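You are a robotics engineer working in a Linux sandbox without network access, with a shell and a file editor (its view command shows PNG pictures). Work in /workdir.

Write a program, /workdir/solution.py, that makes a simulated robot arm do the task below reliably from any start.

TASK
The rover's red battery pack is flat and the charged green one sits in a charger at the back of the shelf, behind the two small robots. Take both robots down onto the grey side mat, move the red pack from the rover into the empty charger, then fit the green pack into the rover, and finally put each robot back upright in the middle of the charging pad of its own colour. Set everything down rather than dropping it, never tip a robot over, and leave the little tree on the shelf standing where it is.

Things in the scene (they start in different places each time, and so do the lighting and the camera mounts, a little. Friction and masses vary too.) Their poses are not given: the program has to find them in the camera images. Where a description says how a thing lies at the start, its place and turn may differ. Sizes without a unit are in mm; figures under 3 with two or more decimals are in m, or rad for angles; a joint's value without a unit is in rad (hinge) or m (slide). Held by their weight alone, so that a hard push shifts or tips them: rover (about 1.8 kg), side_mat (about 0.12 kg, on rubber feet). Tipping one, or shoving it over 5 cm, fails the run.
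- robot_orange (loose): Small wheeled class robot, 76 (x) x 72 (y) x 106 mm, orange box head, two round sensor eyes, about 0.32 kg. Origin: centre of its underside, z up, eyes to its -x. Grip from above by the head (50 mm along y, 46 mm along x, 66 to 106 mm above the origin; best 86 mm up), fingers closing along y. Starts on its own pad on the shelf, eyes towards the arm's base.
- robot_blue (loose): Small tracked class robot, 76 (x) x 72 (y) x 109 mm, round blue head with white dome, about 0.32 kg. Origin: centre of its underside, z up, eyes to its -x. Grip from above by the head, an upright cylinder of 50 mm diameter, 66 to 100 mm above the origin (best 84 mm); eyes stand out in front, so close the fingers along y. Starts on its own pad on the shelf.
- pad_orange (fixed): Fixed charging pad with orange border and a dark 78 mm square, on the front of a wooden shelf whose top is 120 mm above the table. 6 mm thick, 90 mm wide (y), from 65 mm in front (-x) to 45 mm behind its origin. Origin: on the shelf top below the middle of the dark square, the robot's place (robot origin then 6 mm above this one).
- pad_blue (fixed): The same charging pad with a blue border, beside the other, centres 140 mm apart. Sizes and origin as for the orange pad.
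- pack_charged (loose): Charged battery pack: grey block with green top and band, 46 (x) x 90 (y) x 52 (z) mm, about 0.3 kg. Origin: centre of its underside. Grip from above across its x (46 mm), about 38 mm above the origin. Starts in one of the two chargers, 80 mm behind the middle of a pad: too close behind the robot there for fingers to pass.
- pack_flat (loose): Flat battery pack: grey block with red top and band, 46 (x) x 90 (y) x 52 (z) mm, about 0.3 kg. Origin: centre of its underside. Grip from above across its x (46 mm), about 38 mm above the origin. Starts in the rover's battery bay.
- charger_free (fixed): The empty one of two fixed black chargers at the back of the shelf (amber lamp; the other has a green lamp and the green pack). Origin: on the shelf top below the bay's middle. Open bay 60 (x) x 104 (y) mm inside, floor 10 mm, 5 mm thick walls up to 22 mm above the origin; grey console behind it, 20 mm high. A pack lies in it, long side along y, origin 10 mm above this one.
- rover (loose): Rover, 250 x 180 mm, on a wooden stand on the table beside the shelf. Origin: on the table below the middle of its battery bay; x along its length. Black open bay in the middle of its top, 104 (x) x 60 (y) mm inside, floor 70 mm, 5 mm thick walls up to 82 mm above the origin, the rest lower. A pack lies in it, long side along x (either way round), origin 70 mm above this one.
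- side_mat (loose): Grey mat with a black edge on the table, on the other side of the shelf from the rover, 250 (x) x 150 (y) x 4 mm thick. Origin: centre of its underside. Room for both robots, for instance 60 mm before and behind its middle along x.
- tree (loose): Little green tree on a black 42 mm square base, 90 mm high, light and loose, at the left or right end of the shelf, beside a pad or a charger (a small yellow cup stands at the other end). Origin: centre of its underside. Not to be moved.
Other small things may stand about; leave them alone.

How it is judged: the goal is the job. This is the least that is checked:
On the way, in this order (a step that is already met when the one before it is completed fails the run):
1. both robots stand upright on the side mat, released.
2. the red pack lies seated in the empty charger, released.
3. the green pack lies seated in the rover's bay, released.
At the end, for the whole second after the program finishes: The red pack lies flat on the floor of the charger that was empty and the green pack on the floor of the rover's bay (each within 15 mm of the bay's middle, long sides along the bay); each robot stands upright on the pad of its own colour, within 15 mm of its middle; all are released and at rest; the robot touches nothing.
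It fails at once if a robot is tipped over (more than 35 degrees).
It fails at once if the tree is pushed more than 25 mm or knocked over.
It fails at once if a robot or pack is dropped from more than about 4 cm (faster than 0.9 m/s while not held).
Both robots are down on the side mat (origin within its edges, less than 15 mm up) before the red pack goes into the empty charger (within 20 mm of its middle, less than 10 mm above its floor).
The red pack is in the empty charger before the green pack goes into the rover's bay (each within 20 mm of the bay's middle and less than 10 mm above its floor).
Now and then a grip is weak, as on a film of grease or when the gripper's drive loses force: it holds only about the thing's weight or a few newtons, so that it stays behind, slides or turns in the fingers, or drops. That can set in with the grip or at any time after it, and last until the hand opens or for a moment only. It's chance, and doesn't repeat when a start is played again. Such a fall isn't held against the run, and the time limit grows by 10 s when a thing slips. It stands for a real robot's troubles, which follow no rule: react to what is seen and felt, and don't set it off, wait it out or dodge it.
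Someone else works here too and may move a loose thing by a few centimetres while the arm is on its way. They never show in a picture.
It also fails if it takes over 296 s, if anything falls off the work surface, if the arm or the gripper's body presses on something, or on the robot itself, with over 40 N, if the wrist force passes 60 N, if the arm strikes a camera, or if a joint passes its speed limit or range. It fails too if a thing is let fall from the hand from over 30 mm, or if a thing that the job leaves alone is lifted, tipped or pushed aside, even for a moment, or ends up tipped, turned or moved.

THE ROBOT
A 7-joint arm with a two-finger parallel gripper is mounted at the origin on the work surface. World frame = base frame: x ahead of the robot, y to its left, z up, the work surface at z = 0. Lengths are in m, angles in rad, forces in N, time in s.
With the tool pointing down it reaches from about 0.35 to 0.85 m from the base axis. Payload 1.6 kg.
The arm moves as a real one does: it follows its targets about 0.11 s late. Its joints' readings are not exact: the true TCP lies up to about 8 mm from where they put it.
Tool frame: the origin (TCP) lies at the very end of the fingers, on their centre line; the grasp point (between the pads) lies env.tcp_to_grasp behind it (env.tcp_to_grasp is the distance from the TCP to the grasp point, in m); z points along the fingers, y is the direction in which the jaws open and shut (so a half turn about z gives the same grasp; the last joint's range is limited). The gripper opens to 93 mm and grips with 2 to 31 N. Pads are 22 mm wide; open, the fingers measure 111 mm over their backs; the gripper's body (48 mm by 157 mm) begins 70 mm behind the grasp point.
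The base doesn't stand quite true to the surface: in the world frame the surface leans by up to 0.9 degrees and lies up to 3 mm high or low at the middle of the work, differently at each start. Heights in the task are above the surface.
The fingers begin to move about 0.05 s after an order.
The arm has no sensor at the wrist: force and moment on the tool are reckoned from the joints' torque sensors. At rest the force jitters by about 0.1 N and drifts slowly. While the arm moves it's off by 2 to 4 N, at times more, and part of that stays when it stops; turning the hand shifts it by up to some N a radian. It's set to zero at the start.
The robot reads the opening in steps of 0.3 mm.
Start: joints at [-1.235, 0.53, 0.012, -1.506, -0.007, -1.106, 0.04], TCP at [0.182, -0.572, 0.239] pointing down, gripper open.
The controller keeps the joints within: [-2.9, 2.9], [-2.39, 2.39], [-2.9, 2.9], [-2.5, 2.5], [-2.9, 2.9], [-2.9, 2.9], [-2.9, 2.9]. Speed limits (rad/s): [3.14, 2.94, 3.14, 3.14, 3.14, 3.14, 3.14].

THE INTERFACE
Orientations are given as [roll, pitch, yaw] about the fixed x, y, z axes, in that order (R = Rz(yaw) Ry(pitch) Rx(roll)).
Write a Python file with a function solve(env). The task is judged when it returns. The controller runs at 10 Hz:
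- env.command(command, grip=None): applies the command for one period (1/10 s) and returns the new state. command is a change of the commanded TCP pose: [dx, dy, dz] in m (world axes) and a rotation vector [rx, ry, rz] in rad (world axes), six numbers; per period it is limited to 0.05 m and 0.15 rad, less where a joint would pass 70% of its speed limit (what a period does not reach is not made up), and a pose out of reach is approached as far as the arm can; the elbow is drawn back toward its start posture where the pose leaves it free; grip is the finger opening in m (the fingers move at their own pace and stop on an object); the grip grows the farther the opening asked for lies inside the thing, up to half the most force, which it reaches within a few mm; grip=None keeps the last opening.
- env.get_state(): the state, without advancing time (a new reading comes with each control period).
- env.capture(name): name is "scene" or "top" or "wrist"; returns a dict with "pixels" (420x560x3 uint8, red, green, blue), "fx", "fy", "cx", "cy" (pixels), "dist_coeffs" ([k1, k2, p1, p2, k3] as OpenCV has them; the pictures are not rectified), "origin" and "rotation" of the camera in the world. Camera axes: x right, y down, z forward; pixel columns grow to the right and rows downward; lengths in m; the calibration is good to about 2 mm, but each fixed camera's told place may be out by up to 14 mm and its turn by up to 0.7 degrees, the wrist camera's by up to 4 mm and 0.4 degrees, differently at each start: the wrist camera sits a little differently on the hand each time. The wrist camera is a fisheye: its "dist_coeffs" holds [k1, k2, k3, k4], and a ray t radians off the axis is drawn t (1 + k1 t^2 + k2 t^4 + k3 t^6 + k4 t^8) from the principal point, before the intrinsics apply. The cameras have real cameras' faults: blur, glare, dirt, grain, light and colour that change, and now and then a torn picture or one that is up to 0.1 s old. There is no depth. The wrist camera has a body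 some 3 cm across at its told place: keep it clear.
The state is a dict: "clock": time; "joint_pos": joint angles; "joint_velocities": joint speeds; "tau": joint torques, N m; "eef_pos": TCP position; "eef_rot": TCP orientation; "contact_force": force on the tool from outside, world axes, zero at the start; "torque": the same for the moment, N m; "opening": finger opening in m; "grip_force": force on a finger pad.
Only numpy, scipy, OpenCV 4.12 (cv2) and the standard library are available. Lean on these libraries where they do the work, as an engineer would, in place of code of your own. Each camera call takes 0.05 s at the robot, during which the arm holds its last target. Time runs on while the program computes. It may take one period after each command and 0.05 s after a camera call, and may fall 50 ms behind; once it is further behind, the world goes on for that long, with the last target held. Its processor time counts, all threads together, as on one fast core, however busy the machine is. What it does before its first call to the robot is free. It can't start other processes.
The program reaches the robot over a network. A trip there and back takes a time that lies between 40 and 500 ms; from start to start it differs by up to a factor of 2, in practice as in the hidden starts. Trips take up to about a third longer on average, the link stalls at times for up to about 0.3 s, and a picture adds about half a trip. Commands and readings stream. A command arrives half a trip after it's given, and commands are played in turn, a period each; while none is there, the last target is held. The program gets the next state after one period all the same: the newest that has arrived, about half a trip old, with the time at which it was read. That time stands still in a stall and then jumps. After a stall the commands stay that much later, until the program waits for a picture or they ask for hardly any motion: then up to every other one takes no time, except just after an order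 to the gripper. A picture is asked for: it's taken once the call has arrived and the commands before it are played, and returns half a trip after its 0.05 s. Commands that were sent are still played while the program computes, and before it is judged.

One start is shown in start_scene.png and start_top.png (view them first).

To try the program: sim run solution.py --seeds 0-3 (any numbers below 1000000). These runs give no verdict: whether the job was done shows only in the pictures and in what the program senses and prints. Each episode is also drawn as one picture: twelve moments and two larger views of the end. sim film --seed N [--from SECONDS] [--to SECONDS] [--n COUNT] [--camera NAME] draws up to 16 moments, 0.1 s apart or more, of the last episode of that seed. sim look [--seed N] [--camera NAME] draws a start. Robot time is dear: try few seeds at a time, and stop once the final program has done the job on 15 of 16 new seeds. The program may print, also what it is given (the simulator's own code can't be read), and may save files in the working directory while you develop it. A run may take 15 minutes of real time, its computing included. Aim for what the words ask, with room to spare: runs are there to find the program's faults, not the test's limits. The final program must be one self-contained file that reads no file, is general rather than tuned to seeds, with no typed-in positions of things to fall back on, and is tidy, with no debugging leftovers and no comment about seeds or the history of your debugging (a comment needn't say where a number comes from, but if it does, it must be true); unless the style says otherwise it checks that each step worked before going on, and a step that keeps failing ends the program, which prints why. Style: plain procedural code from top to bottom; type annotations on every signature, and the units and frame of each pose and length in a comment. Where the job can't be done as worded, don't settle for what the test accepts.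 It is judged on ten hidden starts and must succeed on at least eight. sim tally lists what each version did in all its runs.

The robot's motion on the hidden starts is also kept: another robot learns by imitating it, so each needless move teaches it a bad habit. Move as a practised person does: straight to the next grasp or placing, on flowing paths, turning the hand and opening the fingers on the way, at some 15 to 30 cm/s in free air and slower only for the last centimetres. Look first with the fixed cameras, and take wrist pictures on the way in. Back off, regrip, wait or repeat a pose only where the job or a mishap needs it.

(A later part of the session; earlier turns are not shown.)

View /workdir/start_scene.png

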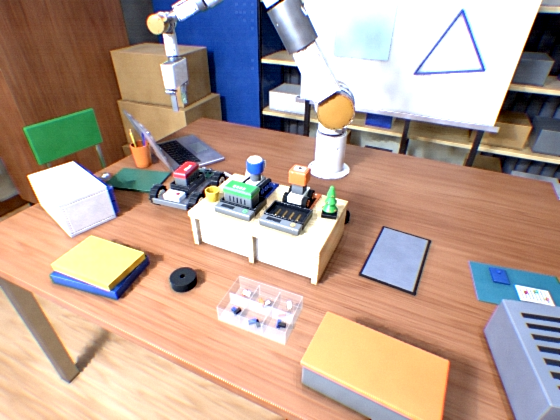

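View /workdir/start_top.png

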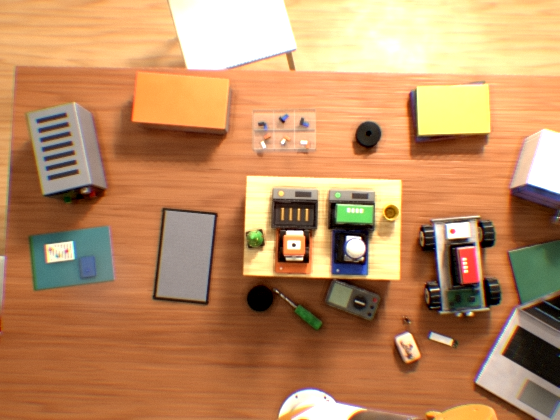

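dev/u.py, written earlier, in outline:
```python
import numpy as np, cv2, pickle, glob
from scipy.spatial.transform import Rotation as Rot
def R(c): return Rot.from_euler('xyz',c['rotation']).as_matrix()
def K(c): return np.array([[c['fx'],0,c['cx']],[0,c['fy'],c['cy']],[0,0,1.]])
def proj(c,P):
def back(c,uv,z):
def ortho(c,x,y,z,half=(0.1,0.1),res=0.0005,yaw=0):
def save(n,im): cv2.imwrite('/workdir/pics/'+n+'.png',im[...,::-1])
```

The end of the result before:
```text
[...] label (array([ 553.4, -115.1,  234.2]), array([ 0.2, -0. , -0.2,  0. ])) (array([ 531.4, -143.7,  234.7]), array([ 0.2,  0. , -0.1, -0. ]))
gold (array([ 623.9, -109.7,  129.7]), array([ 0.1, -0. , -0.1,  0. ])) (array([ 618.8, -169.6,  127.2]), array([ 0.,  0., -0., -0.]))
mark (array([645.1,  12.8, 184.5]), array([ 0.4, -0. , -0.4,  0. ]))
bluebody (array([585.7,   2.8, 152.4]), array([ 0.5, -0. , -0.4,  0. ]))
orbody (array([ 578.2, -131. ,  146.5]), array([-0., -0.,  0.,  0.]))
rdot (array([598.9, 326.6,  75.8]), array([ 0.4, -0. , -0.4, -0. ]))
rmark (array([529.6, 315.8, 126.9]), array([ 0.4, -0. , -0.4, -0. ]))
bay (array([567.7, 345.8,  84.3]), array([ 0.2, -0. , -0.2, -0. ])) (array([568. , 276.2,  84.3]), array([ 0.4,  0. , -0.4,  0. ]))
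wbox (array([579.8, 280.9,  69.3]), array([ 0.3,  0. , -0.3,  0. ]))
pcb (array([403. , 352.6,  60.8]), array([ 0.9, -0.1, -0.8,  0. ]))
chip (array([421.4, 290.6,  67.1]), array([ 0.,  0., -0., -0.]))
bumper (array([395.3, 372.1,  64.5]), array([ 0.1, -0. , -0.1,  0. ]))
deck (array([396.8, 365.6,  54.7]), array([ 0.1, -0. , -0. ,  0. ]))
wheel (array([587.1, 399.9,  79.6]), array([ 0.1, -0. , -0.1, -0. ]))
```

```bash
cd /workdir/dev; python3 -c "
from u import *
shots,log=pickle.load(open('../data/p1.pkl','rb'))
W={s[0]:s[2] for s in shots if s[1]=='wrist'}
for t,o,uv in [('free+',(180,100),(493,366)),('green-',(180,100),(211,61))]: print(back(W[t],np.array(o)+(np.array(uv)+.5)/4-.5,.142))
y=-0.088
save('a',np.hstack([grid(W['orange'],.6215,-.1395,.142,y,(.1,.075),.0002),grid(W['orange2'],.542,-.1325,.128,y,(.1,.075),.0002)]))
save('b',np.hstack([grid(W['red2'],.511,.311,.084,0,(.14,.1)),grid(W['red2'],.511,.311,.06,0,(.14,.1))]))
save('c',np.vstack([np.hstack([grid(W['orange2'],.5425,-.1295,.234,y,(.04,.05),.000125),grid(W['blue2'],.554,.006,.228,y,(.04,.05),.000125)]),np.hstack([grid(W['blue'],.634,-.001,.184,y,(.04,.05),.000125),grid(W['blue'],.554,.006,.152,y,(.04,.05),.000125)])]))
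"
```

View /workdir/pics/a.png

View /workdir/pics/b.png

View /workdir/pics/c.png

```text
[[ 0.67597571 -0.110454    0.142     ]]
[[ 0.67615515 -0.10779854  0.142     ]]
```

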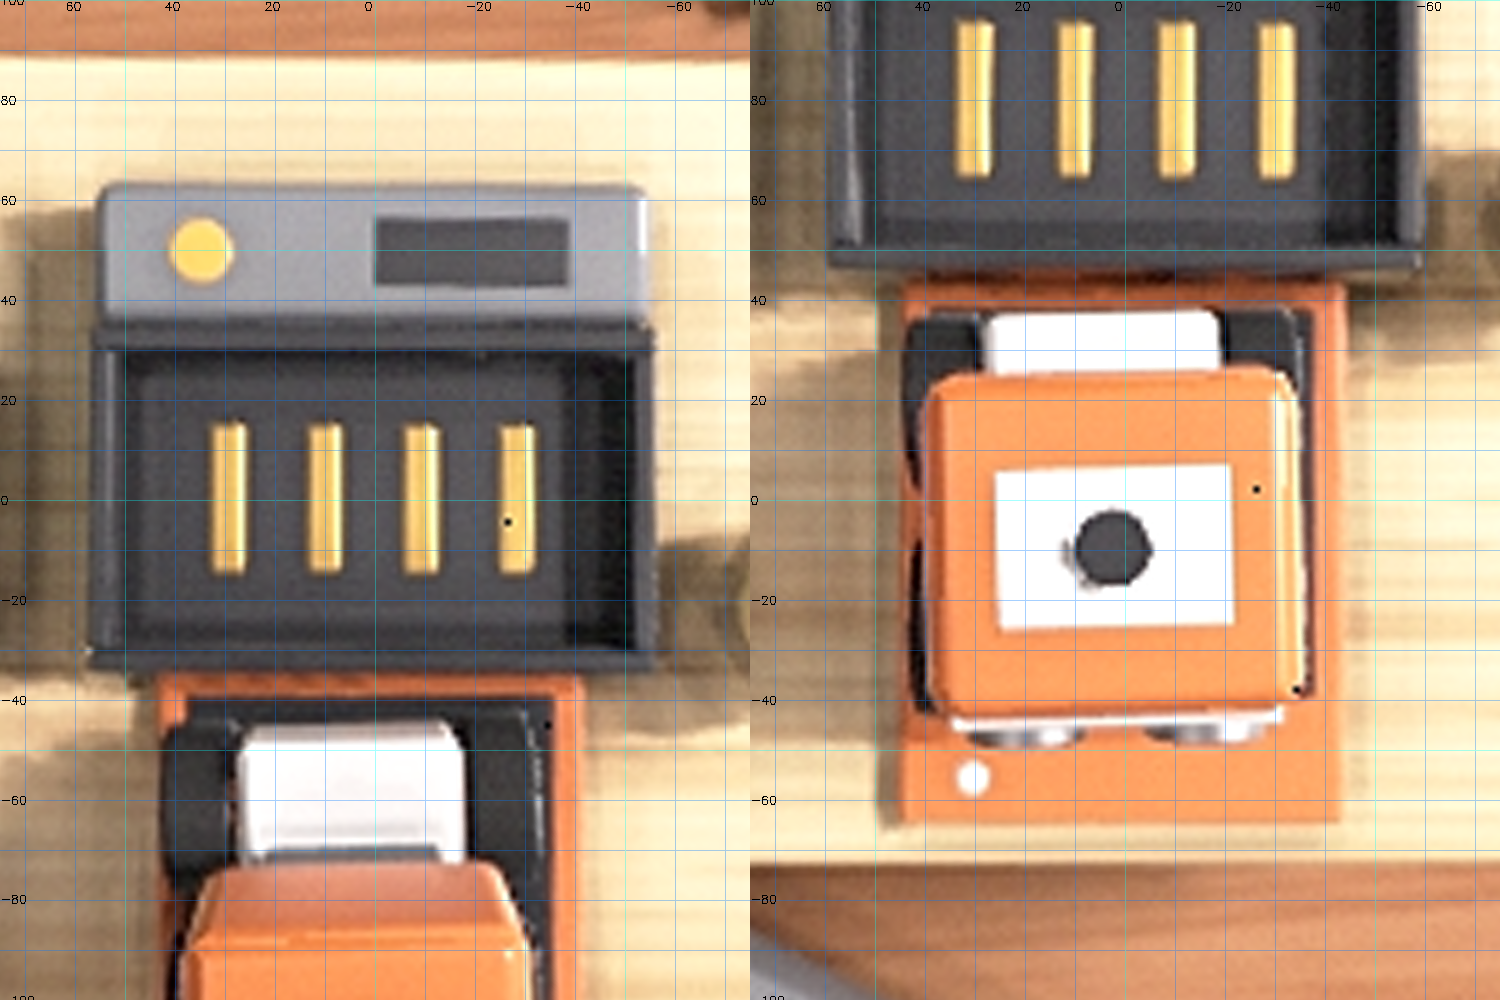

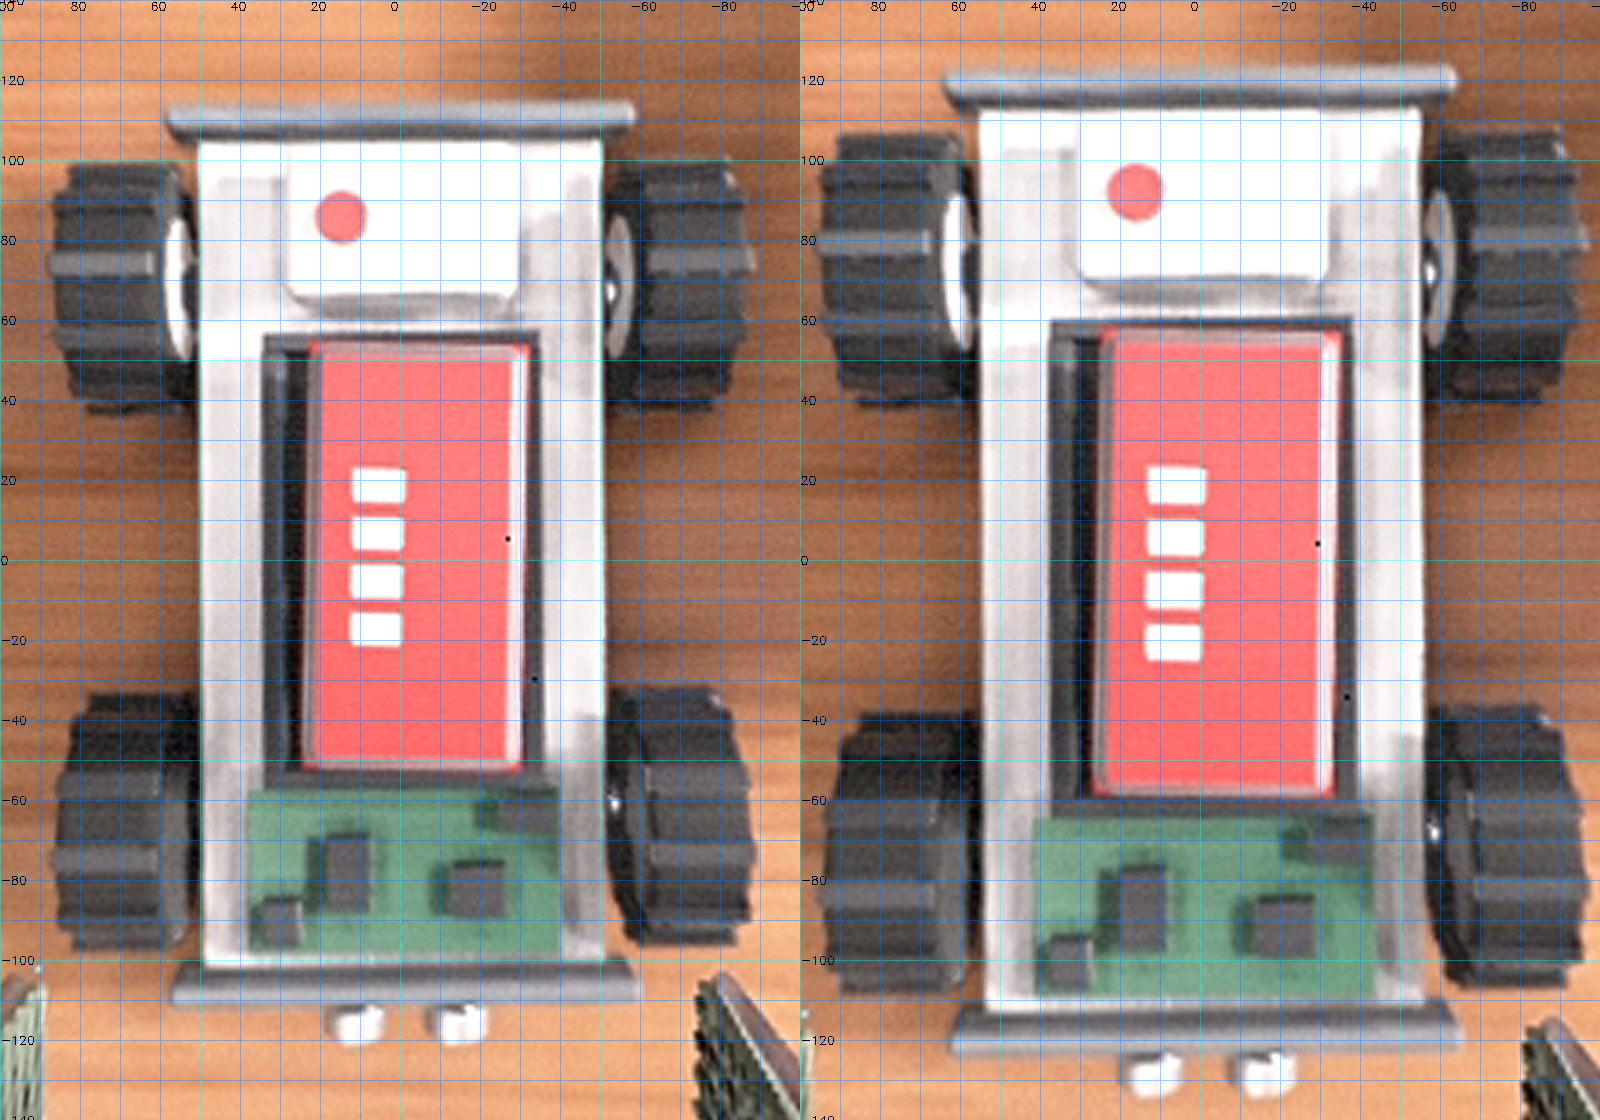

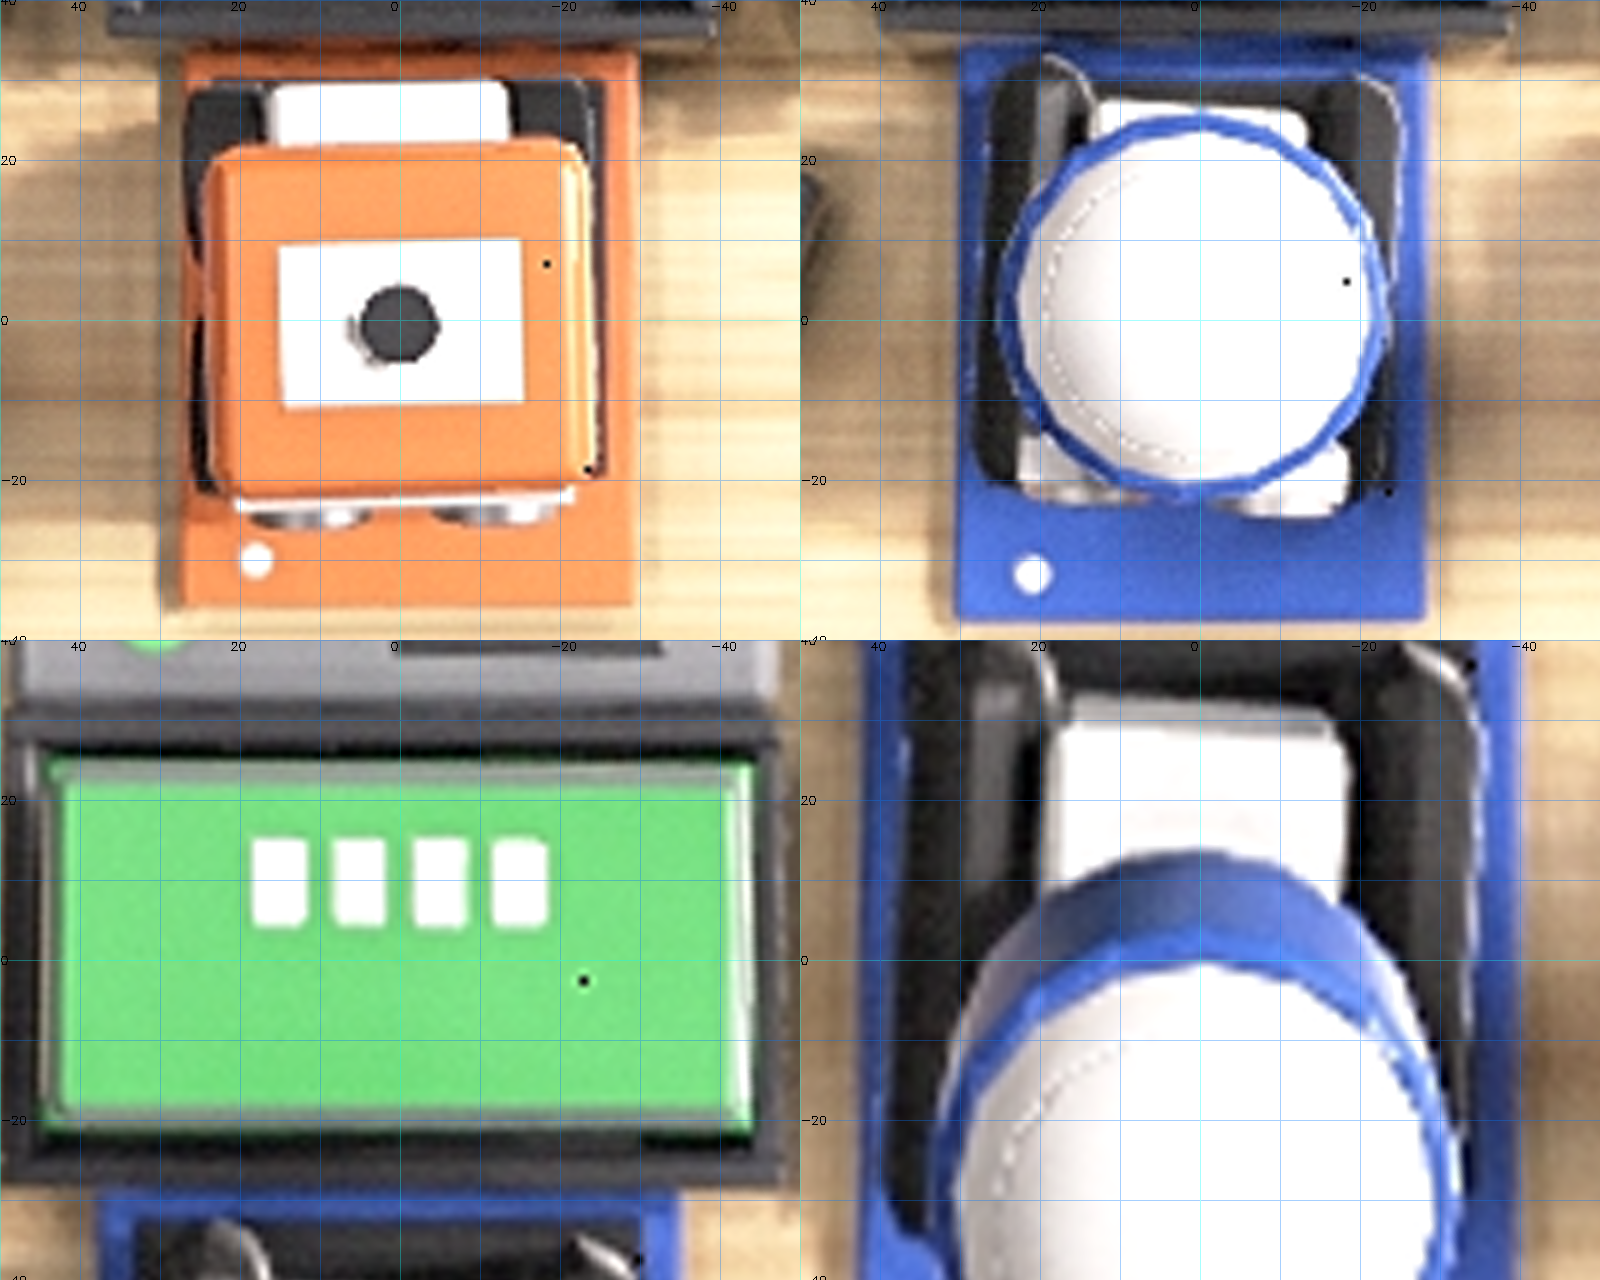

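```bash
cd /workdir; mkdir -p data/tops; for s in $(seq 4 39); do p=$(sim look --seed $s --camera top | sed 's/picture: //'); mv $p data/tops/$s.png; done; cd dev; python3 -c "
from u import *
im=[cv2.imread('../data/tops/%d.png'%s)[80:370,70:530,::-1] for s in range(4,40)]
save('a',np.vstack([np.hstack(im[4*i:4*i+4]) for i in range(5)]))
save('b',np.vstack([np.hstack(im[4*i:4*i+4]) for i in range(5,9)]))
shots,log=pickle.load(open('../data/p1.pkl','rb'))
W={s[0]:s[2] for s in shots if s[1]=='wrist'}
save('c',np.hstack([grid(W['mat'],.53,-.415,.004,-.0,(.16,.11),.0004),grid(W['orange'],.59,-.065,.122,-.088,(.16,.23),.0004)]))
"
```

View /workdir/pics/a.png

View /workdir/pics/b.png

View /workdir/pics/c.png

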